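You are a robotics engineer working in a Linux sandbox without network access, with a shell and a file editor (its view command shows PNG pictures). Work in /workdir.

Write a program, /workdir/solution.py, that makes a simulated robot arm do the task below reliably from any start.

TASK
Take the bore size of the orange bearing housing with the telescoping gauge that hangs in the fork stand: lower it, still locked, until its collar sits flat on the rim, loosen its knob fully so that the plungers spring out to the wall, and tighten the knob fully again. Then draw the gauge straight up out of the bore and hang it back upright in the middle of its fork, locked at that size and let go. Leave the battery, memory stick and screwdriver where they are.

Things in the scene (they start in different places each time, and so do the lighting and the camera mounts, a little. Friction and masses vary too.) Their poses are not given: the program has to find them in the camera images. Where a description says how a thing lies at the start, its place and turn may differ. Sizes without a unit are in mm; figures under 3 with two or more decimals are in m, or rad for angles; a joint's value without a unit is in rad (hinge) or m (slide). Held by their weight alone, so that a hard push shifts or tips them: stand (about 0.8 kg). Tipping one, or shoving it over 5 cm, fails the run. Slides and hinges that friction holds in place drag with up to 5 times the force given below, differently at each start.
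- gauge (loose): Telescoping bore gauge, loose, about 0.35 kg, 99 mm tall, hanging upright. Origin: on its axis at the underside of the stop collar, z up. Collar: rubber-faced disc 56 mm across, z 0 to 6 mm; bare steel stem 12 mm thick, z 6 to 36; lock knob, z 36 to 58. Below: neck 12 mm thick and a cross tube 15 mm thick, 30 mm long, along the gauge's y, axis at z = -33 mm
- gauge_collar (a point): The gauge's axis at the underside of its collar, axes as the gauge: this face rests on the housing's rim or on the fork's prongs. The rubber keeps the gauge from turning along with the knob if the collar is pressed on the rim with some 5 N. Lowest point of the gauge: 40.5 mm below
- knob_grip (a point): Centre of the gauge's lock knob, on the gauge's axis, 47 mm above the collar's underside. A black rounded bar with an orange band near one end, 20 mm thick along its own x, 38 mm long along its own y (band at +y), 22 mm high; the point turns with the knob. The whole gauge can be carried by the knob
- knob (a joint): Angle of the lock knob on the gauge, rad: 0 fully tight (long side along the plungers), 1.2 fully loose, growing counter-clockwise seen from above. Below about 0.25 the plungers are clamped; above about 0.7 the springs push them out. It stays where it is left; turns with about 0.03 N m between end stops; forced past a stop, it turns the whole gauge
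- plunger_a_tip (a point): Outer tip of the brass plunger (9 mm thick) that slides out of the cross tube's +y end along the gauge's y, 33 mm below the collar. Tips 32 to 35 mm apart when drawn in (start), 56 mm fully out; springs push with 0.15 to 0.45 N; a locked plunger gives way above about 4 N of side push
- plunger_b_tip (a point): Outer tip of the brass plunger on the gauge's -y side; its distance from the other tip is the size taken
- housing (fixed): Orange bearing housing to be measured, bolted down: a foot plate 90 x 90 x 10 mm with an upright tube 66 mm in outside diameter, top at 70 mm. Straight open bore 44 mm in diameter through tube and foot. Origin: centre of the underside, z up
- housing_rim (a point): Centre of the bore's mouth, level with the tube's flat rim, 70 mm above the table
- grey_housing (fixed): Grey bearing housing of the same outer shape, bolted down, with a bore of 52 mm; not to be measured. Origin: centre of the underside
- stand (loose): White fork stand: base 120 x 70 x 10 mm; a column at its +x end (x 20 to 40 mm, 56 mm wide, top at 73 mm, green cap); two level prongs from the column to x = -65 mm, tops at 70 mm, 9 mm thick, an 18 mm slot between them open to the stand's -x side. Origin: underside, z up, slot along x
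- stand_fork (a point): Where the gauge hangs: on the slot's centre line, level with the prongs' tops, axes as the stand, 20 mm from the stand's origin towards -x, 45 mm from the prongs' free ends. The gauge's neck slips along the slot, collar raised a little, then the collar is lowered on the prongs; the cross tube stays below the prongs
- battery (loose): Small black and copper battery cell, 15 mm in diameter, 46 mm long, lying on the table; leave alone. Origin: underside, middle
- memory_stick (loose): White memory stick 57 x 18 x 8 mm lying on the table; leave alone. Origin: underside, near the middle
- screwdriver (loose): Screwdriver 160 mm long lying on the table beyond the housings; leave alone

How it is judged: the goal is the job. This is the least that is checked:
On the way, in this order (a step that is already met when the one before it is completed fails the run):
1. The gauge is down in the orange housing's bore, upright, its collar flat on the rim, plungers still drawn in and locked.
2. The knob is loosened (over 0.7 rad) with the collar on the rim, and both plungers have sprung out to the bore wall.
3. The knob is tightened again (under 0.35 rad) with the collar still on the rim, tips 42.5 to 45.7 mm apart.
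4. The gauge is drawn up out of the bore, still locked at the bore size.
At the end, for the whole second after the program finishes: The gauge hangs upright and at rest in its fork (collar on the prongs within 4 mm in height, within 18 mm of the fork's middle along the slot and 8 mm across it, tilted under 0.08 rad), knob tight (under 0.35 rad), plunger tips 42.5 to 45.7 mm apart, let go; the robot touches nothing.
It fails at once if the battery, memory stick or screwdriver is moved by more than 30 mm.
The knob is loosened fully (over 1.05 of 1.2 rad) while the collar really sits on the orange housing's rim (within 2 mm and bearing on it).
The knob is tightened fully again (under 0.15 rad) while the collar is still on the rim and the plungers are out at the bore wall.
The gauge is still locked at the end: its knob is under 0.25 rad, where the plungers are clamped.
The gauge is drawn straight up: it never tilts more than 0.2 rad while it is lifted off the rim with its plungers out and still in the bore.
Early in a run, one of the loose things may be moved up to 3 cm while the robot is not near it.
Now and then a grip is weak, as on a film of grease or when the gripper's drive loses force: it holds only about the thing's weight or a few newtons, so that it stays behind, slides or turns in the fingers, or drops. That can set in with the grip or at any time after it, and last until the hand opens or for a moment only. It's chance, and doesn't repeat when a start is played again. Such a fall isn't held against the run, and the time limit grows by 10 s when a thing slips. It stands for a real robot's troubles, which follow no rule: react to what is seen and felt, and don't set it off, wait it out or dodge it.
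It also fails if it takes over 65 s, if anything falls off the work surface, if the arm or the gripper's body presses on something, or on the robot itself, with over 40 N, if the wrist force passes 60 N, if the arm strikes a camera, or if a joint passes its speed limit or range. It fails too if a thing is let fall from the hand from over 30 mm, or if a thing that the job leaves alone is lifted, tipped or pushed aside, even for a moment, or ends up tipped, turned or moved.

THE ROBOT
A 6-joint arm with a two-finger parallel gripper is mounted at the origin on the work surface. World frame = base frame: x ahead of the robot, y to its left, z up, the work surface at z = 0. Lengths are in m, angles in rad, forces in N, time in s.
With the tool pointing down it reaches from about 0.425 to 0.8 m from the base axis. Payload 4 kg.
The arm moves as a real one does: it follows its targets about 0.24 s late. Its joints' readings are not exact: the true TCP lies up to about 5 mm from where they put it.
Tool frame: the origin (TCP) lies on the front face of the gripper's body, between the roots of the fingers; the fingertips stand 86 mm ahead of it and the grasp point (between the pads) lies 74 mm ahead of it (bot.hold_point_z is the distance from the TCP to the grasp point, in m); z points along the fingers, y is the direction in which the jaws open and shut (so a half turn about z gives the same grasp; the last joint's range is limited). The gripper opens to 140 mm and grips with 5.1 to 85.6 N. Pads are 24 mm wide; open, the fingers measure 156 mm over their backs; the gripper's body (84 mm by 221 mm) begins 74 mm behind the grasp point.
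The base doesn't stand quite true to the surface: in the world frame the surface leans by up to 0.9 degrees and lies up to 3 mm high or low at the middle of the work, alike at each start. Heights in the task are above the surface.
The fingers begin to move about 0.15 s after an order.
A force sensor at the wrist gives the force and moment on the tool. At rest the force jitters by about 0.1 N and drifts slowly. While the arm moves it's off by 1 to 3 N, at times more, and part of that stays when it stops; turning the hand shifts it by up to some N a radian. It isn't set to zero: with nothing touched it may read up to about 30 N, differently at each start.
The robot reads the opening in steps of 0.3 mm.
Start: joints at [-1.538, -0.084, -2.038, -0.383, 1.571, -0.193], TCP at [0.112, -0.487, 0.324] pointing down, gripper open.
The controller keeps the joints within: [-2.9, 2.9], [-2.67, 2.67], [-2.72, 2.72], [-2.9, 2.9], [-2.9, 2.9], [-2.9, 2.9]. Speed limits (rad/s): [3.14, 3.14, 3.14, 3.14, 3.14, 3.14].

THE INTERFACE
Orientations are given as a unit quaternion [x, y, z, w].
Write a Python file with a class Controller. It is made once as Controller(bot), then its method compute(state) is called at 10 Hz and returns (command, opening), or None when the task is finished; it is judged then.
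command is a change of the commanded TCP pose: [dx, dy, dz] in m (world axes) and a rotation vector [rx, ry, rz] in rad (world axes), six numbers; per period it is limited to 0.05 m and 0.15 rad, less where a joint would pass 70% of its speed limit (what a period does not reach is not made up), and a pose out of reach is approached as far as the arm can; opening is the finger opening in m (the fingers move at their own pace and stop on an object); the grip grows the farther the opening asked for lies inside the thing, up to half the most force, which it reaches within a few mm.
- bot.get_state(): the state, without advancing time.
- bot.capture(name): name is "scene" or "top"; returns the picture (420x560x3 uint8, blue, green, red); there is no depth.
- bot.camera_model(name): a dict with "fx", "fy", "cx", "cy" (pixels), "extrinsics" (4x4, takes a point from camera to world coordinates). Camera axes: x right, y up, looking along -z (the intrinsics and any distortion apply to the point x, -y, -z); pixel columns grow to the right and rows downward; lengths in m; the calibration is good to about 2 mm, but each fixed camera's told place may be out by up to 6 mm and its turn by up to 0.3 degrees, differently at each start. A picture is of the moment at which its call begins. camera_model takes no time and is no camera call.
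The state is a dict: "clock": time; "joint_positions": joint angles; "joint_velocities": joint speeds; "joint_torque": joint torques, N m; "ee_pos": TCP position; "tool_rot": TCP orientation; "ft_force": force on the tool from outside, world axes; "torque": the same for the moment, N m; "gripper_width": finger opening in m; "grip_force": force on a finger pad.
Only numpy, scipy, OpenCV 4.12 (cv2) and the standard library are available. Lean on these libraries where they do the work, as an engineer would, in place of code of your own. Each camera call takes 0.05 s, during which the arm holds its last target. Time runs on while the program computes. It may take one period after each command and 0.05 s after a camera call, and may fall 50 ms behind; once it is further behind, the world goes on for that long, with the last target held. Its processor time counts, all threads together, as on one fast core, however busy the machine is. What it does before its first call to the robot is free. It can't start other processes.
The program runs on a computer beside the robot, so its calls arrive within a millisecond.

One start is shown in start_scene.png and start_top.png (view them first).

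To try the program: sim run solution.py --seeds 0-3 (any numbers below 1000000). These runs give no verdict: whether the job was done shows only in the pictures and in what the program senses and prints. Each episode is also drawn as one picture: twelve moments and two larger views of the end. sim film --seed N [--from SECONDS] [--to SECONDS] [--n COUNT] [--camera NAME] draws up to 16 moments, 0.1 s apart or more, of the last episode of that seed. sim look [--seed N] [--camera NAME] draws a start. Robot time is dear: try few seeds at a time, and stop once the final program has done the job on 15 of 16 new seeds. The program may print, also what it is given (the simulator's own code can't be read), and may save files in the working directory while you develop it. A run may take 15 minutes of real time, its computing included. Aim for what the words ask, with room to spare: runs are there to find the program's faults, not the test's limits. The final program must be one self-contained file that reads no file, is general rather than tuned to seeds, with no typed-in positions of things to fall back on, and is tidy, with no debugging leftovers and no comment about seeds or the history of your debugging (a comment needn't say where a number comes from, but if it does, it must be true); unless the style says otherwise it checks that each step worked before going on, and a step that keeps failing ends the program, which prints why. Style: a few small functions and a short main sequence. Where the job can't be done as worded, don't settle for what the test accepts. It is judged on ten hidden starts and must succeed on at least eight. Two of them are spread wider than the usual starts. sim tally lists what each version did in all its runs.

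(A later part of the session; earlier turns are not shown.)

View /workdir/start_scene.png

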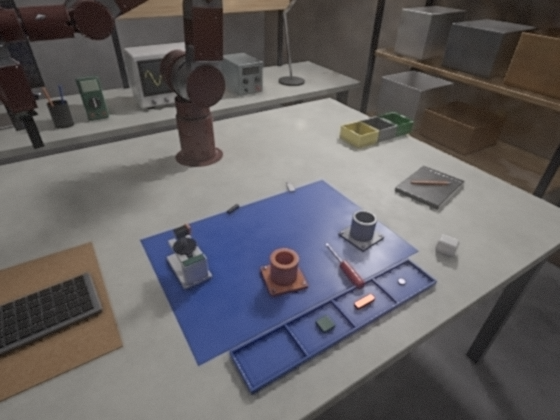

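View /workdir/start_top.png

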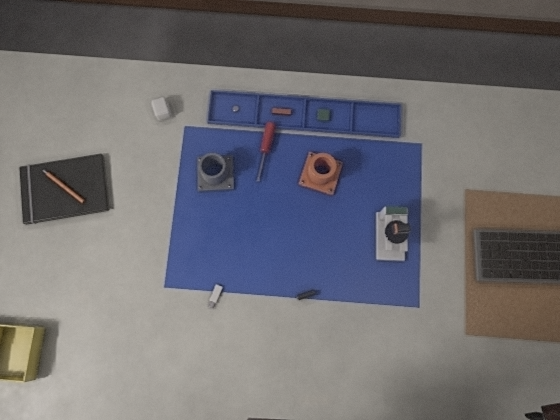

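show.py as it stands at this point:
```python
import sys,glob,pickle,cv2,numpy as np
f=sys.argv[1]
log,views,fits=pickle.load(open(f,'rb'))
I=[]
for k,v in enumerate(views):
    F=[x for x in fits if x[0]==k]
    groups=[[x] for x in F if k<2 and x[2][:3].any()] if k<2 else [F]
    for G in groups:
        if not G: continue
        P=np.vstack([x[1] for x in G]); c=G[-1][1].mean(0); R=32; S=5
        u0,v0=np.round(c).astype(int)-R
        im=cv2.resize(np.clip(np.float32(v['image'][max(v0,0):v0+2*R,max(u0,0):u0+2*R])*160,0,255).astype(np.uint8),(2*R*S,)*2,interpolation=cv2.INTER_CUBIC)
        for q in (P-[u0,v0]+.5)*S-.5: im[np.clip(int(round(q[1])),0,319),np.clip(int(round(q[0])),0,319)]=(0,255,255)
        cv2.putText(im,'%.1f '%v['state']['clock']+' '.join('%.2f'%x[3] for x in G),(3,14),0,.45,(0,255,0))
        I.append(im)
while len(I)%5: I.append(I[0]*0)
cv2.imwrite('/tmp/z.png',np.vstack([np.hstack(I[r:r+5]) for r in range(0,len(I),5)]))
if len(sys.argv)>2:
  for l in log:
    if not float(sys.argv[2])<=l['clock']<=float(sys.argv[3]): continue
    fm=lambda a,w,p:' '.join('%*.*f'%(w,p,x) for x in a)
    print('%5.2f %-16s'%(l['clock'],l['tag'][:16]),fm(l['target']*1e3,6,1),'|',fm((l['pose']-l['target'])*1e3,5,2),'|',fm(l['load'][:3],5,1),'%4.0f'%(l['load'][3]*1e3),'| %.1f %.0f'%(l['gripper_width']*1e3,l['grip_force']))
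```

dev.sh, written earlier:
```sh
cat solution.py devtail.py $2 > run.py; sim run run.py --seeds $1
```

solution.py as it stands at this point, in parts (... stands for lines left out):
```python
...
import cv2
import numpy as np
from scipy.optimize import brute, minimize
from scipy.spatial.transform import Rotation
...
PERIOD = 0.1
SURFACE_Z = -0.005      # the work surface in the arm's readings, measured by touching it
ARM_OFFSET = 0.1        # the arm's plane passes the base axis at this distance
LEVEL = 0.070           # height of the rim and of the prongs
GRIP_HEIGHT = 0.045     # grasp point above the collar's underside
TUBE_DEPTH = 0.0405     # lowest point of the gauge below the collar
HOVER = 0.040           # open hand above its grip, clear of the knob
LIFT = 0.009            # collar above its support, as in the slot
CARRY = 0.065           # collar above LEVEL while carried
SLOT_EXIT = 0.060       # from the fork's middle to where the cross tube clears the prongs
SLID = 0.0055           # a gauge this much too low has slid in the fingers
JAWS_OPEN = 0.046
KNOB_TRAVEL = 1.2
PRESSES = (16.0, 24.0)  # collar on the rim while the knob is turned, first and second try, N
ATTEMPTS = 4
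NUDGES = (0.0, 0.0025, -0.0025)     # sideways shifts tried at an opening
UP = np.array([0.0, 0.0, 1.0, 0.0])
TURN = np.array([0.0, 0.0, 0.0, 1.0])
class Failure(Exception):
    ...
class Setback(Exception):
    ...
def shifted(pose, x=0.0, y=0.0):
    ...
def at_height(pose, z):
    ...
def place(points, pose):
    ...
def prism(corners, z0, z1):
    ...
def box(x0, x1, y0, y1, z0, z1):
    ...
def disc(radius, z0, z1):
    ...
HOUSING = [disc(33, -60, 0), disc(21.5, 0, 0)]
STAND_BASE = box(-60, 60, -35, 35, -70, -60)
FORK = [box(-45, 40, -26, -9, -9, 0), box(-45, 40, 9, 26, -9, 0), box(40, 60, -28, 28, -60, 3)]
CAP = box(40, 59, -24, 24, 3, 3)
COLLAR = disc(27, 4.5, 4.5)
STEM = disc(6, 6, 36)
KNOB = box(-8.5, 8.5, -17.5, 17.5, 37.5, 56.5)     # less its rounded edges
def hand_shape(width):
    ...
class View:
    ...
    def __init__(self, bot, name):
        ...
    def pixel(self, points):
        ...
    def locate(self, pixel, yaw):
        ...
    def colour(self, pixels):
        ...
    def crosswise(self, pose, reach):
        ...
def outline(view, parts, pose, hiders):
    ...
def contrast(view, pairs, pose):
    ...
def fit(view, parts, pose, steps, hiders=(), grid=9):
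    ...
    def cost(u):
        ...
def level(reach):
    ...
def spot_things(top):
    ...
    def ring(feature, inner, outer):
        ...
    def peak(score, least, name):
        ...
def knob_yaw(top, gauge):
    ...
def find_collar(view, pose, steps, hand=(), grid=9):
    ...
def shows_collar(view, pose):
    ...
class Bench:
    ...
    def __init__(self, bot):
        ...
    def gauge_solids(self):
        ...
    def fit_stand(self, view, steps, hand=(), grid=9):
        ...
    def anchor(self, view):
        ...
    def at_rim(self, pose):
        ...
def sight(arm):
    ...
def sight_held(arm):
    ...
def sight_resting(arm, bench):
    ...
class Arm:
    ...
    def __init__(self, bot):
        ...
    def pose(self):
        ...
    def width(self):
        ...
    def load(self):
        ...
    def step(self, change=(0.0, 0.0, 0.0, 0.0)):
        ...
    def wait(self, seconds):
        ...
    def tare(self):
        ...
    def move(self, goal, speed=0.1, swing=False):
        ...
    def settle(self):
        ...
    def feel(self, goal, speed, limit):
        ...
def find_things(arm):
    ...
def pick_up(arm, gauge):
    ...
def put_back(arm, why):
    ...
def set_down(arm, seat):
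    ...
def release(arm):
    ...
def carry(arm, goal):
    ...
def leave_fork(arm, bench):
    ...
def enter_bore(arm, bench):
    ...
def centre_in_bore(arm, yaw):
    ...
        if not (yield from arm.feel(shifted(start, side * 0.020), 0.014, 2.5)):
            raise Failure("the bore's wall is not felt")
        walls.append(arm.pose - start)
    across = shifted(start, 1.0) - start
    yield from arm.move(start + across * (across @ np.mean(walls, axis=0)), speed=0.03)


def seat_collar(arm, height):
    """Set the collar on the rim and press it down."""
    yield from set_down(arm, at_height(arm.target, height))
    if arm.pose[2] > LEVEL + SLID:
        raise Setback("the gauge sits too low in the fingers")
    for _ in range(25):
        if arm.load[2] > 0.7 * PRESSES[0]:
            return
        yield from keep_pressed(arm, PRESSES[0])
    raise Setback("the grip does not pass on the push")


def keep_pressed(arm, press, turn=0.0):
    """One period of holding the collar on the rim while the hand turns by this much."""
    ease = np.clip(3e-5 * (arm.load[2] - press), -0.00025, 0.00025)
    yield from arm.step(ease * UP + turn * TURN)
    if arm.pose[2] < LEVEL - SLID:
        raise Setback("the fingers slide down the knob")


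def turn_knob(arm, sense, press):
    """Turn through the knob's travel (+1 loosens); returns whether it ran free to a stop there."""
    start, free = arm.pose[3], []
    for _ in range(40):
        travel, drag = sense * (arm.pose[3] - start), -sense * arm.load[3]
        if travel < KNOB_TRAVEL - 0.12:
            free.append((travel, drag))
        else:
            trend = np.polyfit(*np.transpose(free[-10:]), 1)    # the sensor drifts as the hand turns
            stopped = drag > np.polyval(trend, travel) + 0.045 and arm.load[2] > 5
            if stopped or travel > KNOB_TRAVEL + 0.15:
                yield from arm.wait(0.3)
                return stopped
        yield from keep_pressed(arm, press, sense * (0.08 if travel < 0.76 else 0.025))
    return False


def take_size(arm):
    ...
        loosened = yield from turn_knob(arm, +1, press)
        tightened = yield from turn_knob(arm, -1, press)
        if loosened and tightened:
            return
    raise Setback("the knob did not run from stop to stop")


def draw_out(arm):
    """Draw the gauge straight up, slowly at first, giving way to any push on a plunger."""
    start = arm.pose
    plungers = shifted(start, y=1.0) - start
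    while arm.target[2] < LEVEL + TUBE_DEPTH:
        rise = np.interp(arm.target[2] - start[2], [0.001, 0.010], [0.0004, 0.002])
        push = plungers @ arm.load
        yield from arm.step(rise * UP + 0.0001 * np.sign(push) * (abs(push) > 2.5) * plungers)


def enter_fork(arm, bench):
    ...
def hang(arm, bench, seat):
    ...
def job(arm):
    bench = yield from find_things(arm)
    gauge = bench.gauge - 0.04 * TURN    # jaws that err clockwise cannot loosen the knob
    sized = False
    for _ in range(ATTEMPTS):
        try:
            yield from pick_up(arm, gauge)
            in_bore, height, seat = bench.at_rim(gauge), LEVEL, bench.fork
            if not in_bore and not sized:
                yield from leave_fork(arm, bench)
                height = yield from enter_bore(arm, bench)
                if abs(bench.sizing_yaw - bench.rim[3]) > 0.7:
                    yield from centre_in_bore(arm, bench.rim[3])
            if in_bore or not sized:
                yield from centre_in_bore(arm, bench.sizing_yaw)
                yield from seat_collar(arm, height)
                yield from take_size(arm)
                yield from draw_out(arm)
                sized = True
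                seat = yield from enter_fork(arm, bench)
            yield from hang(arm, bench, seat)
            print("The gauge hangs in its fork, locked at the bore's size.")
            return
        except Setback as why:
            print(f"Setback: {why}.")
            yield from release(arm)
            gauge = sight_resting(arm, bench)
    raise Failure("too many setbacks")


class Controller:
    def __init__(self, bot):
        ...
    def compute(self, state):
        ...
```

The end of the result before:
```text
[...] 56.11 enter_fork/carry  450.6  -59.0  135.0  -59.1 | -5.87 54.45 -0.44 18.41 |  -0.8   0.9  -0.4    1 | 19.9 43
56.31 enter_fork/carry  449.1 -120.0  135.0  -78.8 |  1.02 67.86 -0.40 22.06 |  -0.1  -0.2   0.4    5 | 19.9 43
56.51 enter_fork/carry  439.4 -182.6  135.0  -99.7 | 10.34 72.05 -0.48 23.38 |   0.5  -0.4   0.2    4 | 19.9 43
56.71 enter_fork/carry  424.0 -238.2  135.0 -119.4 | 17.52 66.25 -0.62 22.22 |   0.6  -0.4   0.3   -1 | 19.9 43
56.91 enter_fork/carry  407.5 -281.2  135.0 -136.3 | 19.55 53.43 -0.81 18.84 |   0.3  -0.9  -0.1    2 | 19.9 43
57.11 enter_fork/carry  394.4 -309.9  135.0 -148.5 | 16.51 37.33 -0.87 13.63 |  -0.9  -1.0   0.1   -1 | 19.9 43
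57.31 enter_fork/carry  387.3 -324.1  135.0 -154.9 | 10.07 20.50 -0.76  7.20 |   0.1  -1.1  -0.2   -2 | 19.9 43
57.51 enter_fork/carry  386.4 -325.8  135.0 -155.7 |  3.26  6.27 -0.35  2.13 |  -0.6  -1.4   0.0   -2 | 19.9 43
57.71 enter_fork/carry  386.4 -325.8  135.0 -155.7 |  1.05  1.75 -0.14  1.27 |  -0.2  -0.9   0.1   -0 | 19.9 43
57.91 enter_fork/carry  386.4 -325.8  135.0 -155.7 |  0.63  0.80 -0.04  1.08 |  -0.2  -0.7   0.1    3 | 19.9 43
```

```bash
cd /workdir && cat > fr.py <<'E'
import glob,pickle,numpy as np
for f in sorted(glob.glob('data/r*.pkl')):
    log,_,_=pickle.load(open(f,'rb'))
    L=[l for l in log if 'turn_knob' in l['tag']]
    if len(L)<40: continue
    a=np.array([l['pose'][3] for l in L]); a-=a[0]; T=np.array([l['load'][3] for l in L]); F=np.array([l['load'][:3] for l in L]); P=np.array([l['pose'][:3] for l in L])
    d=np.gradient(a); k=np.argmax((d<-0.01)); e=k+np.argmax(d[k:]>0.01) if (d[k:]>0.01).any() else len(a)
    g=np.linspace(.25,.95,8)
    up=np.interp(g,a[:k],T[:k]); dn=np.interp(g,a[k:e][::-1],T[k:e][::-1])
    print(f[-12:-4],'n',len(L),'fric %.0f'%(np.median(dn-up)/2*1e3),'travel %.2f %.2f'%(a[:k].max(),a[k:e].min()),'Fz %.0f..%.0f'%(F[:e,2].min(),F[:e,2].max()),'Fxy %.0f'%np.hypot(*F[:e,:2].T).max(),'walk %.1f'%(np.linalg.norm(P[e-1,:2]-P[0,:2])*1e3),'max %.1f'%(np.linalg.norm(P[:e,:2]-P[0,:2],axis=1).max()*1e3), 'dz %.1f'%((P[e-1,2]-P[0,2])*1e3))
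E
python3 fr.py
```

```text
13986630 n 52 fric 33 travel 1.18 -0.09 Fz 10..23 Fxy 14 walk 0.9 max 2.0 dz 0.0
39980147 n 56 fric 59 travel 1.28 0.01 Fz 9..16 Fxy 12 walk 2.7 max 2.7 dz 0.0
68930632 n 50 fric 30 travel 1.20 0.01 Fz 8..18 Fxy 12 walk 0.9 max 0.9 dz 0.0
54284463 n 53 fric 46 travel 1.20 -0.07 Fz 9..25 Fxy 15 walk 0.2 max 2.8 dz -0.0
17278826 n 56 fric 61 travel 1.25 -0.04 Fz 8..19 Fxy 14 walk 1.8 max 1.8 dz 0.1
39978011 n 238 fric 55 travel 1.37 -0.04 Fz 8..19 Fxy 12 walk 1.9 max 1.9 dz 0.0
20635960 n 54 fric 28 travel 1.23 -0.04 Fz 11..22 Fxy 15 walk 0.7 max 1.1 dz 0.0
40537045 n 54 fric 30 travel 1.23 -0.04 Fz 11..17 Fxy 12 walk 1.8 max 1.8 dz 0.0
73648963 n 56 fric 48 travel 1.28 0.01 Fz 8..19 Fxy 13 walk 2.3 max 2.3 dz 0.1
45544687 n 56 fric 62 travel 1.28 0.01 Fz 9..19 Fxy 13 walk 1.5 max 1.5 dz 0.0
24919672 n 54 fric 46 travel 1.23 -0.04 Fz 8..19 Fxy 12 walk 1.8 max 1.8 dz 0.0
28645966 n 55 fric 47 travel 1.25 -0.02 Fz 9..19 Fxy 14 walk 2.8 max 2.8 dz 0.1
85554469 n 56 fric 63 travel 1.28 0.01 Fz 7..21 Fxy 13 walk 2.8 max 2.8 dz 0.1
79494860 n 54 fric 43 travel 1.23 -0.04 Fz 10..22 Fxy 15 walk 1.4 max 1.4 dz 0.1
83786088 n 52 fric 36 travel 1.18 -0.09 Fz 6..22 Fxy 14 walk 1.9 max 1.9 dz 0.0
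86672523 n 55 fric 34 travel 1.25 -0.02 Fz 7..27 Fxy 15 walk 1.0 max 2.0 dz 0.1
61158033 n 55 fric 77 travel 1.23 -0.07 Fz 11..16 Fxy 9 walk 3.6 max 3.6 dz -0.0
87772432 n 53 fric 33 travel 1.20 -0.07 Fz 10..17 Fxy 9 walk 2.9 max 2.9 dz -0.0
78457855 n 54 fric 28 travel 1.23 -0.04 Fz 9..22 Fxy 15 walk 1.6 max 1.6 dz 0.1
16210126 n 54 fric 56 travel 1.23 -0.04 Fz 10..17 Fxy 11 walk 2.0 max 2.0 dz 0.0
45983839 n 154 fric 27 travel 1.33 -0.00 Fz 6..24 Fxy 12 walk 1.8 max 2.0 dz -0.8
06555049 n 52 fric 35 travel 1.15 -0.14 Fz 11..23 Fxy 12 walk 1.3 max 2.0 dz 0.1
97006106 n 52 fric 50 travel 1.18 -0.09 Fz 10..18 Fxy 10 walk 1.1 max 1.1 dz -0.0
```

```bash
cd /workdir && cat size.py; python3 show.py data/r1799218272961158033.pkl 19.5 32 | awk 'NR%2==0'; sh dev.sh 28 size.py
```

```text
_cb = centre_in_bore; MID=[]
def centre_in_bore(arm, yaw):
    yield from _cb(arm, yaw); MID.append(arm.target.copy())
def enter_fork(arm, bench):
    yaw = arm.target[3]; c = np.r_[MID[-1][:2], LEVEL, yaw]; d=[]
    ax = shifted(c, y=1.)-c
    for s in (1,-1):
        yield from arm.move(at_height(arm.target, LEVEL+.05), speed=.15)
        yield from arm.move(shifted(c, y=s*.060)+.05*UP, speed=.15)
        yield from arm.move(shifted(c, y=s*.060)+.02*UP, speed=.1)
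        yield from arm.settle(); yield from arm.tare()
        Q=[]
        for _ in range(70):
            yield from arm.step(-s*ax*(.0004 if s*ax@(arm.target-c)>.0566 else .0002)); Q.append((ax@(arm.pose-c), s*ax@arm.load))
            if Q[-1][1]>1.8: break
        Q=np.array(Q); k=np.nonzero(Q[:,1]<.55)[0][-1]+1; b=np.median(Q[2:k-2,1]); p=np.polyfit(Q[k:,1]-b,Q[k:,0],1)
        d.append(p[1]); print('mm/N',p[0]*1e3,len(Q)-k,b)
        yield from arm.move(shifted(c, y=s*.060)+.02*UP, speed=.1)
    print('SIZE', (d[0]-d[1])*1e3-66, 'offset', (d[0]+d[1])*500)
    raise Failure('measured')
19.62 centre_in_bore/m  609.1  -38.4   84.0 -230.7 | -4.90  1.26 -0.19  0.20 |  -0.1  -1.9  -0.1   -5 | 19.9 42
19.82 centre_in_bore/m  611.2  -38.9   84.0 -230.7 | -3.09  2.12 -0.49  1.02 |  -0.2   0.2  -0.3   -4 | 19.9 42
20.02 seat_collar/set_  611.2  -38.9   81.3 -230.7 | -0.53  1.41  2.20  1.06 |   0.1   0.2  -0.0    0 | 19.9 42
20.22 seat_collar/set_  611.2  -38.9   78.5 -230.7 | -0.24  1.09  2.66  1.05 |   0.1  -0.0  -0.1   -0 | 19.9 42
20.42 seat_collar/set_  611.2  -38.9   75.8 -230.7 |  0.60  0.64  3.52  0.82 |  -0.4   0.0   0.0   -3 | 19.9 42
20.62 seat_collar/set_  611.2  -38.9   73.0 -230.7 |  0.22  0.42  3.16  0.41 |  -0.3  -0.2  -0.1   -5 | 19.9 42
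20.82 seat_collar/set_  611.2  -38.9   72.2 -230.7 |  0.08  0.33  1.33  0.24 |  -0.4  -0.1  -0.1   -3 | 19.9 42
21.02 seat_collar/set_  611.2  -38.9   71.5 -230.7 |  0.19  0.29  1.00  0.33 |  -0.2  -0.1   0.2    6 | 19.9 42
21.22 seat_collar/set_  611.2  -38.9   70.7 -230.7 |  0.15  0.30  0.88  0.33 |  -0.1  -0.0  -0.1    4 | 19.9 42
21.42 seat_collar/set_  611.2  -38.9   70.0 -230.7 |  0.14  0.30  0.84  0.41 |  -0.3  -0.1   0.0    1 | 19.9 42
21.62 seat_collar/set_  611.2  -38.9   69.2 -230.7 |  0.33  0.29  1.09  0.47 |  -1.8   0.1   2.8   11 | 19.9 42
21.82 seat_collar/keep  611.2  -38.9   70.0 -230.7 |  0.61  0.22  0.23  0.49 |  -2.9   0.4   4.6   -5 | 19.9 42
22.02 seat_collar/keep  611.2  -38.9   69.5 -230.7 |  0.61  0.22  0.74  0.48 |  -2.5   0.3   4.5    4 | 19.9 42
22.22 seat_collar/keep  611.2  -38.9   69.0 -230.7 |  0.62  0.22  1.21  0.51 |  -3.8   0.6   7.2    4 | 19.9 42
22.42 seat_collar/keep  611.2  -38.9   68.6 -230.7 |  0.69  0.20  1.58  0.60 |  -8.0   1.2  12.7   -1 | 19.9 42
22.62 take_size/turn_k  611.2  -38.9   68.4  -70.7 |  1.13  0.12  1.79 -134.20 |  -6.0   1.1  11.9  -86 | 19.9 42
22.82 take_size/turn_k  611.2  -38.9   68.2   89.3 |  1.33  0.06  2.01 -176.37 |  -6.8   0.6  13.0  -92 | 19.9 42
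23.02 take_size/turn_k  611.2  -38.9   68.0  249.3 |  1.47 -0.05  2.16 -184.90 |  -7.3   0.7  13.7  -91 | 19.9 42
23.22 take_size/turn_k  611.2  -38.9   67.9  409.3 |  1.54 -0.19  2.27 -186.50 |  -7.9   1.3  14.9 -100 | 19.9 42
23.42 take_size/turn_k  611.2  -38.9   67.8  569.3 |  1.59 -0.38  2.32 -186.84 |  -7.3   1.2  14.4 -103 | 19.9 42
23.62 take_size/turn_k  611.2  -38.9   67.8  729.3 |  1.60 -0.61  2.39 -187.06 |  -8.5   0.6  16.1  -94 | 19.9 42
23.82 take_size/turn_k  611.2  -38.9   67.8  779.3 |  1.58 -0.83  2.38 -94.97 |  -8.2   0.7  15.6  -85 | 19.9 42
24.02 take_size/turn_k  611.2  -38.9   67.7  829.3 |  1.60 -0.96  2.39 -66.11 |  -8.9   0.2  16.0  -86 | 19.9 42
24.22 take_size/turn_k  611.2  -38.9   67.7  879.3 |  1.61 -1.06  2.41 -60.29 |  -8.6  -0.2  16.0  -76 | 19.9 42
24.42 take_size/turn_k  611.2  -38.9   67.7  929.3 |  1.66 -1.14  2.43 -59.22 |  -5.7  -0.6  13.1  -72 | 19.9 42
24.62 take_size/turn_k  611.2  -38.9   67.6  979.3 |  1.63 -1.22  2.54 -59.17 |  -7.8  -0.6  15.5  -72 | 19.9 42
24.82 take_size/turn_k  611.2  -38.9   67.6 1004.3 |  2.06 -1.31  2.58 -35.01 |  -2.0  -1.1  11.4 -107 | 19.9 42
25.02 take_size/turn_k  611.2  -38.9   67.6 1004.3 |  2.15 -1.34  2.59 -8.68 |  -0.8  -0.9  11.0  -94 | 19.9 42
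25.22 take_size/turn_k  611.2  -38.9   67.3  844.3 |  2.19 -1.31  2.89 133.44 |  -1.1  -1.0  11.0   90 | 19.9 42
25.42 take_size/turn_k  611.2  -38.9   67.0  684.3 |  2.35 -1.11  3.14 176.91 |  -2.8  -0.4  12.4   64 | 19.9 42
25.62 take_size/turn_k  611.2  -38.9   66.8  524.3 |  2.59 -0.87  3.32 185.76 |  -2.1  -0.3  13.4   63 | 19.9 42
25.82 take_size/turn_k  611.2  -38.9   66.7  364.3 |  2.86 -0.64  3.47 187.44 |  -1.5   1.3  13.0   50 | 19.9 42
26.02 take_size/turn_k  611.2  -38.9   66.5  204.3 |  3.14 -0.47  3.67 187.80 |   0.5   0.9  12.5   54 | 19.9 42
26.22 take_size/turn_k  611.2  -38.9   66.3   44.3 |  3.43 -0.35  3.92 187.90 |   1.4  -0.1  11.9   62 | 19.9 42
26.42 take_size/turn_k  611.2  -38.9   66.0   -5.7 |  3.65 -0.39  4.18 95.65 |   2.4   0.4  12.4   57 | 19.9 42
26.62 take_size/turn_k  611.2  -38.9   65.8  -55.7 |  3.84 -0.38  4.38 66.70 |   1.6   0.8  13.4   72 | 19.9 42
26.82 take_size/turn_k  611.2  -38.9   65.7 -105.7 |  3.99 -0.38  4.50 60.87 |   0.9   1.4  13.7   65 | 19.9 42
27.02 take_size/turn_k  611.2  -38.9   65.6 -155.7 |  4.12 -0.38  4.62 59.82 |   1.3   1.2  14.2   68 | 19.9 42
27.22 take_size/turn_k  611.2  -38.9   65.5 -205.7 |  4.24 -0.39  4.73 59.63 |   1.6   0.9  14.7   73 | 19.9 42
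27.42 take_size/turn_k  611.2  -38.9   65.4 -255.7 |  4.34 -0.40  4.80 59.59 |   1.6   0.9  14.6   69 | 19.9 42
27.62 take_size/turn_k  611.2  -38.9   65.3 -305.7 |  4.31 -0.71  4.86 59.78 |   0.6   0.1  15.4  139 | 19.9 42
27.82 take_size/turn_k  611.2  -38.9   65.3 -305.7 |  4.29 -0.91  4.84 17.90 |  -0.3  -0.2  16.0  175 | 19.9 42
28.02 draw_out          611.2  -38.9   65.7 -305.7 |  4.28 -0.96  4.44  4.75 |  -0.3  -0.2  16.3  173 | 19.9 42
28.22 draw_out          611.2  -38.9   66.5 -305.7 |  4.28 -0.97  3.64  2.11 |  -0.3  -0.3  16.2  190 | 19.9 42
28.42 draw_out          611.2  -38.9   67.3 -305.7 |  4.12 -0.96  2.92  1.17 |   2.5  -0.7  13.8  118 | 19.9 42
28.62 draw_out          611.2  -38.9   68.1 -305.7 |  3.75 -0.96  2.31  0.71 |   5.2  -1.2  10.0   64 | 19.9 42
28.82 draw_out          611.2  -38.9   68.9 -305.7 |  3.07 -0.64  1.50  0.65 |   4.8  -0.3   8.7   35 | 19.9 42
29.02 draw_out          611.2  -38.9   69.7 -305.7 |  2.18 -0.38  0.64  0.38 |   4.4  -0.3   7.9   26 | 19.9 42
29.22 draw_out          611.2  -38.9   70.5 -305.7 |  1.11 -0.12 -0.22  0.09 |   4.2  -0.2   7.4   34 | 19.9 42
29.42 draw_out          611.2  -38.9   71.3 -305.7 |  0.16  0.09 -1.05  0.09 |   3.7  -0.1   6.6   40 | 19.9 42
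29.62 draw_out          611.2  -38.9   72.3 -305.7 | -0.65  0.37 -1.98  0.35 |   2.6  -0.0   4.8   52 | 19.9 42
29.82 draw_out          611.2  -38.9   73.5 -305.7 | -1.51  0.66 -3.21  0.42 |   1.5   0.2   2.1   51 | 19.9 42
30.02 draw_out          611.2  -38.9   75.3 -305.7 | -2.15  0.87 -4.44  0.29 |   0.2   0.6  -0.5   11 | 19.9 42
30.22 draw_out          611.2  -38.9   77.8 -305.7 | -0.55  0.40 -3.41  0.24 |   0.0   0.5  -0.0   11 | 19.9 42
30.42 draw_out          611.2  -38.9   81.3 -305.7 | -0.22  0.30 -4.09  0.24 |   0.0   0.1  -0.2    6 | 19.9 42
30.62 draw_out          611.2  -38.9   85.3 -305.7 | -0.02  0.23 -4.59  0.21 |  -0.0   0.1   0.3   12 | 19.9 42
30.82 draw_out          611.2  -38.9   89.3 -305.7 |  0.06  0.20 -4.66  0.20 |  -0.3   0.1   0.0    7 | 19.9 42
31.02 draw_out          611.2  -38.9   93.3 -305.7 |  0.07  0.19 -4.69  0.21 |   0.1   0.1  -0.3    4 | 19.9 42
31.22 draw_out          611.2  -38.9   97.3 -305.7 |  0.07  0.20 -4.70  0.21 |  -0.2  -0.2  -0.4   10 | 19.9 42
31.42 draw_out          611.2  -38.9  101.3 -305.7 |  0.08  0.23 -4.71  0.19 |  -0.4  -0.3  -0.4    2 | 19.9 42
31.62 draw_out          611.2  -38.9  105.3 -305.7 |  0.08  0.25 -4.71  0.28 |  -0.2  -0.5   0.2   10 | 19.9 42
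31.82 draw_out          611.2  -38.9  109.3 -305.7 |  0.09  0.26 -4.71  0.28 |   0.0  -0.4  -0.4   14 | 19.9 42
seed 28: ran (46.43 s, 0.38 s of it while the program computed)
  peaks (forces smoothed over 0.04 s; joint_speed as a share of its limit): {'wrist_N': 15.88, 'joint_speed': 0.26}
  printed:
    mm/N -0.5328248325455909 6 0.03910325572858829
    mm/N 0.6277452513326275 7 -0.029688133018306914
    SIZE 42.712941472484886 offset 0.2002041270679801
    Stopped: measured.
    held [-0.7 -2.1] dz -1.0 | 8s w 19.9 | held [-1.3 -2.3] dz -0.0 | 20s centre [ 1.6 -0.4] | z 70.2 | turn True 1.40 | turn True -1.33
    F out 1.1 mouth 0.4 probe 5.8 in 0.0 0.0 min q3 -2.05 q6 1.87
    data/r1799218560737722180.pkl
seed 28 drawn, picture: /workdir/pics/film_99_28.png
1 run
```

```bash
cd /workdir && cp solution.py v_before_admit.py && python3 - <<'E'
s=open('solution.py').read()
old=s[s.index('def seat_collar'):s.index('def turn_knob')]
new='''def seat_collar(arm, height):
    """Set the collar on the rim and press it down; returns the target at which it just touches."""
    yield from set_down(arm, at_height(arm.target, height))
    touching = arm.target
    if arm.pose[2] > LEVEL + SLID:
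        raise Setback("the gauge sits too low in the fingers")
    for _ in range(25):
        if arm.load[2] > 0.7 * PRESSES[0]:
            return touching
        yield from keep_pressed(arm, PRESSES[0])
    raise Setback("the grip does not pass on the push")


def keep_pressed(arm, press, turn=0.0):
    """One period of pressing straight down, giving way sideways so that the collar stays put."""
    ease = np.clip([5e-5, 5e-5, 3e-5] * (arm.load[:3] - [0, 0, press]), -0.0003, 0.0003)
    yield from arm.step(np.r_[ease, turn])
    if arm.pose[2] < LEVEL - SLID:
        raise Setback("the fingers slide down the knob")


'''
s=s.replace(old,new)
s=s.replace('''def draw_out(arm):
    """Draw the gauge straight up, slowly at first, giving way to any push on a plunger."""
    start = arm.pose
''','''def draw_out(arm, touching):
    """Stop pressing and draw the gauge straight up, giving way to any push on a plunger."""
    yield from arm.move(np.r_[touching[:3], arm.target[3]], speed=0.008)
    start = arm.target
''')
s=s.replace("yield from seat_collar(arm, height)","touching = yield from seat_collar(arm, height)").replace("yield from draw_out(arm)","yield from draw_out(arm, touching)")
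open('solution.py','w').write(s)
E
sh dev.sh 28 size.py; python3 show.py $(ls data/r*.pkl | tail -1) 21 32
```

```text
seed 28: ran (44.14 s, 0.39 s of it while the program computed)
  peaks (forces smoothed over 0.04 s; joint_speed as a share of its limit): {'wrist_N': 21.18, 'joint_speed': 0.26}
  printed:
    mm/N -0.6162168183030199 6 -0.02898620764166432
    mm/N 0.5879072911483075 7 0.09366333979705112
    SIZE 44.03993236043566 offset 0.6448181979689451
    Stopped: measured.
    held [-0.7 -1.9] dz -1.3 | 8s w 19.9 | held [-1.7 -2.9] dz -0.6 | 20s centre [ 1.  -0.2] | z 70.3 | turn True 1.18 | turn True -1.30
    F out 1.0 mouth 0.4 probe 6.0 in 0.0 0.0 min q3 -2.05 q6 1.87
    data/r1799218647551543376.pkl
seed 28 drawn, picture: /workdir/pics/film_100_28.png
1 run
21.04 seat_collar/set_  611.2  -39.0   71.5 -230.8 |  0.19  0.29  1.00  0.24 |  -0.1  -0.2   0.3    6 | 19.9 42
21.14 seat_collar/set_  611.2  -39.0   71.1 -230.8 |  0.17  0.30  0.93  0.33 |  -0.2  -0.2   0.2    4 | 19.9 42
21.24 seat_collar/set_  611.2  -39.0   70.7 -230.8 |  0.15  0.30  0.88  0.33 |  -0.2  -0.1   0.0    2 | 19.9 42
21.34 seat_collar/set_  611.2  -39.0   70.3 -230.8 |  0.15  0.30  0.86  0.33 |  -0.2  -0.1  -0.2   -3 | 19.9 42
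21.44 seat_collar/set_  611.2  -39.0   70.0 -230.8 |  0.14  0.30  0.84  0.33 |  -0.3  -0.2   0.0    1 | 19.9 42
21.54 seat_collar/set_  611.2  -39.0   69.6 -230.8 |  0.13  0.30  0.83  0.40 |  -0.2  -0.2   0.3    5 | 19.9 42
21.64 seat_collar/set_  611.2  -39.0   69.2 -230.8 |  0.33  0.29  1.09  0.48 |  -1.8   0.3   2.9    7 | 19.9 42
21.74 seat_collar/set_  611.2  -39.0   70.3 -230.8 |  0.57  0.23 -0.01  0.50 |  -2.7   0.4   4.5   -1 | 19.9 42
21.84 seat_collar/keep  611.1  -39.0   70.0 -230.8 |  0.74  0.20  0.28  0.50 |  -2.9   0.4   4.8   -7 | 19.9 42
21.94 seat_collar/keep  610.9  -39.0   69.7 -230.8 |  0.89  0.18  0.59  0.49 |  -2.3   0.3   4.6   -5 | 19.9 42
22.04 seat_collar/keep  610.8  -39.0   69.4 -230.8 |  0.99  0.17  0.89  0.46 |  -1.1   0.2   4.5    4 | 19.9 42
22.14 seat_collar/keep  610.8  -39.0   69.1 -230.8 |  1.03  0.16  1.18  0.40 |   0.3   0.0   4.7    6 | 19.9 42
22.24 seat_collar/keep  610.8  -38.9   68.8 -230.8 |  1.02  0.16  1.48  0.38 |   0.8   0.0   5.1    9 | 19.9 42
22.34 seat_collar/keep  610.8  -38.9   68.5 -230.8 |  1.02  0.16  1.76  0.40 |  -0.3   0.2   7.3    8 | 19.9 42
22.44 seat_collar/keep  610.8  -38.9   68.2 -230.8 |  1.08  0.13  1.98  0.46 |  -3.9   0.7  11.7    3 | 19.9 42
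22.54 take_size/turn_k  610.6  -38.9   68.1 -150.8 |  1.32  0.09  2.08 -78.57 |  -6.9   1.3  14.7  -72 | 19.9 42
22.64 take_size/turn_k  610.3  -38.8   68.0  -70.8 |  1.60  0.03  2.10 -134.12 |  -8.9   1.6  16.2  -93 | 19.9 42
22.74 take_size/turn_k  610.0  -38.8   68.1    9.2 |  1.89 -0.06  2.10 -162.84 |  -8.1   1.5  16.3  -90 | 19.9 42
22.84 take_size/turn_k  609.7  -38.7   68.1   89.2 |  2.11 -0.14  2.06 -176.24 |  -9.9   1.3  19.2  -98 | 19.9 42
22.94 take_size/turn_k  609.4  -38.6   68.2  169.2 |  2.28 -0.21  1.95 -182.22 | -11.1   1.5  21.7  -92 | 19.9 42
23.04 take_size/turn_k  609.1  -38.5   68.3  249.2 |  2.40 -0.30  1.78 -184.85 |  -9.8   1.8  20.1 -100 | 19.9 42
23.14 take_size/turn_k  608.8  -38.5   68.5  329.2 |  2.51 -0.41  1.67 -186.02 |  -6.2   0.7  17.4  -99 | 19.9 42
23.24 take_size/turn_k  608.5  -38.4   68.5  409.2 |  2.62 -0.48  1.65 -186.58 |  -3.6   0.8  15.0  -91 | 19.9 42
23.34 take_size/turn_k  608.3  -38.4   68.5  489.2 |  2.61 -0.56  1.70 -186.86 |   0.7   0.0  11.1  -81 | 19.9 42
23.44 take_size/turn_k  608.4  -38.4   68.3  569.2 |  2.40 -0.60  1.86 -187.07 |   1.3  -0.2  10.9  -87 | 19.9 42
23.54 take_size/turn_k  608.4  -38.4   68.2  649.2 |  2.18 -0.66  2.01 -187.18 |   0.5  -1.1  12.1  -78 | 19.9 42
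23.64 take_size/turn_k  608.5  -38.4   68.0  729.2 |  2.04 -0.71  2.10 -187.23 |  -1.2  -0.5  13.0  -80 | 19.9 42
23.74 take_size/turn_k  608.4  -38.5   68.0  754.2 |  1.99 -0.80  2.18 -133.07 |  -3.7  -0.7  14.4  -81 | 19.9 42
23.84 take_size/turn_k  608.2  -38.5   67.9  779.2 |  2.10 -0.86  2.21 -94.98 |  -5.5   0.2  16.7  -79 | 19.9 42
23.94 take_size/turn_k  607.9  -38.5   67.9  804.2 |  2.32 -0.95  2.18 -75.22 |  -6.4  -0.2  17.9  -74 | 19.9 42
24.04 take_size/turn_k  607.6  -38.5   68.0  829.2 |  2.56 -0.99  2.13 -65.99 |  -5.2  -0.2  16.6  -72 | 19.9 42
24.14 take_size/turn_k  607.4  -38.5   68.0  854.2 |  2.76 -1.01  2.13 -61.96 |  -2.6  -0.5  14.7  -66 | 19.9 42
24.24 take_size/turn_k  607.2  -38.5   68.0  879.2 |  2.83 -1.01  2.19 -60.26 |   0.1  -1.0  13.0  -53 | 19.9 42
24.34 take_size/turn_k  607.2  -38.6   67.9  904.2 |  2.74 -0.80  2.30 -59.49 |   1.1  -0.5  12.2  -73 | 19.9 42
24.44 take_size/turn_k  607.3  -38.6   67.8  929.2 |  2.60 -0.54  2.40 -59.05 |   1.1   0.3  12.7  -98 | 19.9 42
24.54 take_size/turn_k  607.4  -38.6   67.7  954.2 |  2.51 -0.45  2.49 -58.96 |   0.5   0.4  13.3 -126 | 19.9 42
24.64 take_size/turn_k  607.4  -38.6   67.7  954.2 |  2.51 -0.43  2.48 -34.33 |   0.1   0.2  13.2 -129 | 19.9 42
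24.74 take_size/turn_k  607.4  -38.6   67.7  954.2 |  2.52 -0.44  2.49 -17.01 |   0.0   0.6  13.0 -132 | 19.9 42
24.84 take_size/turn_k  607.4  -38.6   67.7  954.2 |  2.53 -0.45  2.49 -8.03 |  -0.2   0.5  13.1 -126 | 19.9 42
24.94 take_size/turn_k  607.3  -38.6   67.6  874.2 |  2.53 -0.48  2.57 75.31 |  -0.1   0.5  13.1 -114 | 19.9 42
25.04 take_size/turn_k  607.3  -38.5   67.5  794.2 |  2.55 -0.48  2.66 134.30 |  -0.4   0.4  12.8   90 | 19.9 42
25.14 take_size/turn_k  607.3  -38.5   67.4  714.2 |  2.64 -0.41  2.77 163.85 |   1.0   0.3  11.4   81 | 19.9 42
25.24 take_size/turn_k  607.4  -38.5   67.3  634.2 |  2.65 -0.33  2.92 177.60 |   2.1   1.0  11.5   83 | 19.9 42
25.34 take_size/turn_k  607.5  -38.5   67.1  554.2 |  2.56 -0.51  3.06 183.51 |   1.4   0.3  11.5   65 | 19.9 42
25.44 take_size/turn_k  607.5  -38.4   67.0  474.2 |  2.50 -0.65  3.20 186.00 |   1.3  -0.3  11.0   58 | 19.9 42
25.54 take_size/turn_k  607.6  -38.5   66.8  394.2 |  2.56 -0.58  3.34 187.14 |   1.4  -0.8  12.2   53 | 19.9 42
25.64 take_size/turn_k  607.7  -38.5   66.7  314.2 |  2.65 -0.45  3.45 187.64 |   1.8   0.0  12.2   59 | 19.9 42
25.74 take_size/turn_k  607.8  -38.5   66.6  234.2 |  2.72 -0.36  3.55 187.87 |   1.6   0.7  12.9   56 | 19.9 42
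25.84 take_size/turn_k  607.8  -38.5   66.5  154.2 |  2.81 -0.32  3.65 187.98 |   1.2   1.2  14.2   56 | 19.9 42
25.94 take_size/turn_k  607.9  -38.4   66.5   74.2 |  2.92 -0.32  3.70 188.03 |   1.6   0.8  14.5   55 | 19.9 42
26.04 take_size/turn_k  608.0  -38.4   66.4   -5.8 |  3.00 -0.31  3.75 188.01 |   1.6   1.2  14.1   58 | 19.9 42
26.14 take_size/turn_k  608.1  -38.3   66.4  -30.8 |  3.07 -0.37  3.82 133.77 |   1.3   1.2  14.0   58 | 19.9 42
26.24 take_size/turn_k  608.1  -38.2   66.3  -55.8 |  3.14 -0.43  3.88 95.61 |   1.7   0.5  14.4   60 | 19.9 42
26.34 take_size/turn_k  608.2  -38.2   66.3  -80.8 |  3.16 -0.45  3.92 75.74 |   1.7   0.9  14.8   69 | 19.9 42
26.44 take_size/turn_k  608.3  -38.2   66.2 -105.8 |  3.17 -0.48  3.95 66.45 |   1.3   1.3  15.3   65 | 19.9 42
26.54 take_size/turn_k  608.4  -38.1   66.2 -130.8 |  3.19 -0.55  3.96 62.34 |   0.4   1.1  15.7   66 | 19.9 42
26.64 take_size/turn_k  608.4  -38.0   66.2 -155.8 |  3.24 -0.61  3.96 60.53 |   0.1   1.4  16.2   70 | 19.9 42
26.74 take_size/turn_k  608.4  -38.0   66.2 -180.8 |  3.29 -0.68  3.96 59.72 |   0.0   1.2  16.5   60 | 19.9 42
26.84 take_size/turn_k  608.4  -37.9   66.2 -205.8 |  3.34 -0.75  3.94 59.34 |   0.0   1.3  16.0   66 | 19.9 42
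26.94 take_size/turn_k  608.4  -37.9   66.2 -230.8 |  3.38 -0.82  3.95 59.13 |   0.6   0.7  15.9   76 | 19.9 42
27.04 take_size/turn_k  608.4  -37.8   66.2 -255.8 |  3.39 -0.86  3.96 59.01 |   1.5   0.6  15.2   71 | 19.9 42
27.14 take_size/turn_k  608.5  -37.8   66.2 -280.8 |  3.35 -0.90  3.99 58.92 |   1.5   0.2  15.1   71 | 19.9 42
27.24 take_size/turn_k  608.6  -37.8   66.2 -305.8 |  3.32 -0.92  4.02 58.85 |   1.7   0.1  15.1   74 | 19.9 42
27.34 take_size/turn_k  608.7  -37.8   66.1 -330.8 |  3.30 -0.94  4.05 58.81 |   1.7   0.2  15.3   69 | 19.9 42
27.44 take_size/turn_k  608.7  -37.8   66.1 -355.8 |  3.26 -1.00  4.05 59.02 |   1.3   0.2  15.5  129 | 19.9 42
27.54 take_size/turn_k  608.7  -37.8   66.1 -355.8 |  3.28 -1.13  4.04 34.64 |   0.1   0.1  16.5  191 | 19.9 42
27.64 take_size/turn_k  608.7  -37.8   66.1 -355.8 |  3.31 -1.17  4.04 17.38 |  -0.8   0.1  16.8  200 | 19.9 42
27.74 take_size/turn_k  608.7  -37.8   66.1 -355.8 |  3.33 -1.19  4.03  8.42 |  -0.7  -0.1  16.8  211 | 19.9 42
27.84 draw_out/move     608.8  -37.8   66.2 -355.8 |  3.27 -1.16  3.91  4.23 |  -0.9   0.1  16.9  212 | 19.9 42
27.94 draw_out/move     609.0  -37.9   66.6 -355.8 |  3.06 -1.06  3.55  2.39 |  -1.1   0.2  16.9  220 | 19.9 42
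28.04 draw_out/move     609.4  -38.1   67.2 -355.8 |  2.74 -0.89  2.99  1.69 |  -1.9   0.3  17.0  214 | 19.9 42
28.14 draw_out/move     609.8  -38.3   67.8 -355.8 |  2.31 -0.68  2.32  1.49 |  -2.2   0.3  16.6  225 | 19.9 42
28.24 draw_out/move     610.2  -38.5   68.6 -355.8 |  1.85 -0.46  1.60  1.47 |  -2.4   0.4  16.3  228 | 19.9 42
28.34 draw_out/move     610.6  -38.7   69.2 -355.8 |  1.40 -0.25  0.92  1.48 |  -2.8   0.5  15.6  233 | 19.9 42
28.44 draw_out/move     610.9  -38.9   69.8 -355.8 |  1.02 -0.07  0.38  1.41 |  -3.2   0.5  14.8  204 | 19.9 42
28.54 draw_out/move     611.1  -39.0   70.2 -355.8 |  0.75  0.04  0.04  1.29 |  -2.0   0.5  12.5  169 | 19.9 42
28.64 draw_out/move     611.2  -39.0   70.3 -355.8 |  0.62  0.09 -0.07  1.22 |  -1.1   0.4  10.6  147 | 19.9 42
28.74 draw_out          611.2  -39.0   70.7 -355.8 |  0.58  0.10 -0.46  1.18 |  -0.4   0.3   9.3  130 | 19.9 42
28.84 draw_out          611.2  -39.0   71.1 -355.8 |  0.54  0.10 -0.84  1.05 |   1.2   0.2   7.3  104 | 19.9 42
28.94 draw_out          611.2  -39.0   71.5 -355.8 |  0.36  0.07 -1.15  0.87 |   3.0  -0.4   5.2   69 | 19.9 42
29.04 draw_out          611.2  -39.0   71.9 -355.8 | -0.08  0.34 -1.58  0.71 |   2.7   0.3   4.2   57 | 19.9 42
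29.14 draw_out          611.2  -39.0   72.4 -355.8 | -0.52  0.47 -2.07  0.47 |   2.4   0.3   3.1   49 | 19.9 42
29.24 draw_out          611.2  -39.0   73.0 -355.8 | -0.98  0.57 -2.64  0.34 |   1.7   0.3   1.5   41 | 19.9 42
29.34 draw_out          611.2  -39.0   73.7 -355.8 | -1.42  0.67 -3.28  0.20 |   1.1   0.3  -0.3   17 | 19.9 42
29.44 draw_out          611.2  -39.0   74.6 -355.8 | -1.46  0.72 -3.55  0.22 |   0.3   0.6  -1.0    8 | 19.9 42
29.54 draw_out          611.2  -39.0   75.6 -355.8 | -0.91  0.54 -3.19  0.21 |   0.2   0.4  -0.6   14 | 19.9 42
29.64 draw_out          611.2  -39.0   76.7 -355.8 | -0.34  0.36 -2.87  0.22 |  -0.0   0.3  -0.3   12 | 19.9 42
29.74 draw_out          611.2  -39.0   78.1 -355.8 | -0.16  0.29 -3.07  0.20 |   0.2   0.2  -0.4   12 | 19.9 42
29.84 draw_out          611.2  -39.0   79.7 -355.8 | -0.08  0.27 -3.47  0.20 |  -0.1   0.3  -0.5   16 | 19.9 42
29.94 draw_out          611.2  -39.0   81.6 -355.8 | -0.02  0.24 -3.97  0.20 |  -0.0   0.6  -0.4   16 | 19.9 42
30.04 draw_out          611.2  -39.0   83.6 -355.8 |  0.02  0.23 -4.36  0.19 |   0.3   0.5  -0.2   13 | 19.9 42
30.14 draw_out          611.2  -39.0   85.6 -355.8 |  0.06  0.22 -4.54  0.20 |   0.1   0.2  -0.2    6 | 19.9 42
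30.24 draw_out          611.2  -39.0   87.6 -355.8 |  0.09  0.21 -4.60  0.19 |  -0.1   0.4  -0.3   16 | 19.9 42
30.34 draw_out          611.2  -39.0   89.6 -355.8 |  0.10  0.20 -4.64  0.19 |  -0.2   0.2  -0.1   10 | 19.9 42
30.44 draw_out          611.2  -39.0   91.6 -355.8 |  0.10  0.20 -4.67  0.19 |   0.5   0.2  -0.4   10 | 19.9 42
30.54 draw_out          611.2  -39.0   93.6 -355.8 |  0.09  0.20 -4.69  0.19 |   0.2   0.1  -0.1   14 | 19.9 42
30.64 draw_out          611.2  -39.0   95.6 -355.8 |  0.09  0.20 -4.70  0.19 |   0.1   0.5   0.0   17 | 19.9 42
30.74 draw_out          611.2  -39.0   97.6 -355.8 |  0.09  0.20 -4.70  0.19 |   0.2   0.1   0.2   16 | 19.9 42
30.84 draw_out          611.2  -39.0   99.6 -355.8 |  0.08  0.20 -4.71  0.19 |  -0.2   0.5  -0.2   10 | 19.9 42
30.94 draw_out          611.2  -39.0  101.6 -355.8 |  0.08  0.23 -4.71  0.28 |  -0.0   0.5  -0.7    6 | 19.9 42
31.04 draw_out          611.2  -39.0  103.6 -355.8 |  0.08  0.24 -4.72  0.30 |   0.1   0.1  -0.4    6 | 19.9 42
31.14 draw_out          611.2  -39.0  105.6 -355.8 |  0.08  0.24 -4.71  0.31 |  -0.1   0.2  -0.3    8 | 19.9 42
31.24 draw_out          611.2  -39.0  107.6 -355.8 |  0.08  0.24 -4.71  0.32 |   0.3  -0.0  -0.2   13 | 19.9 42
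31.34 draw_out          611.2  -39.0  109.6 -355.8 |  0.10  0.12 -4.65  0.27 |  -0.1   0.1  -0.0    2 | 19.9 42
31.44 draw_out          611.2  -39.0  111.6 -355.8 |  0.06  0.07 -4.69  0.22 |  -0.6  -0.3  -0.2    2 | 19.9 42
31.54 enter_fork/move   611.2  -39.0  112.8 -355.8 |  0.05  0.09 -3.94  0.23 |  -0.4  -0.4   0.0    6 | 19.9 42
31.64 enter_fork/move   611.2  -39.0  115.8 -355.8 |  0.13  0.09 -5.03  0.25 |  -0.0  -0.3   0.4   11 | 19.9 42
31.74 enter_fork/move   611.2  -39.0  118.8 -355.8 | -0.10  0.08 -6.28  0.19 |  -0.1  -0.7   0.1    9 | 19.9 42
31.84 enter_fork/move   611.2  -39.0  120.0 -355.8 | -0.01  0.20 -4.97  0.26 |   0.1  -0.4  -0.2   18 | 19.9 42
31.94 enter_fork/move   612.2  -36.2  120.0 -355.8 | -0.71 -2.59 -2.29  0.36 |  -0.3  -0.3   0.4    1 | 19.9 42
```

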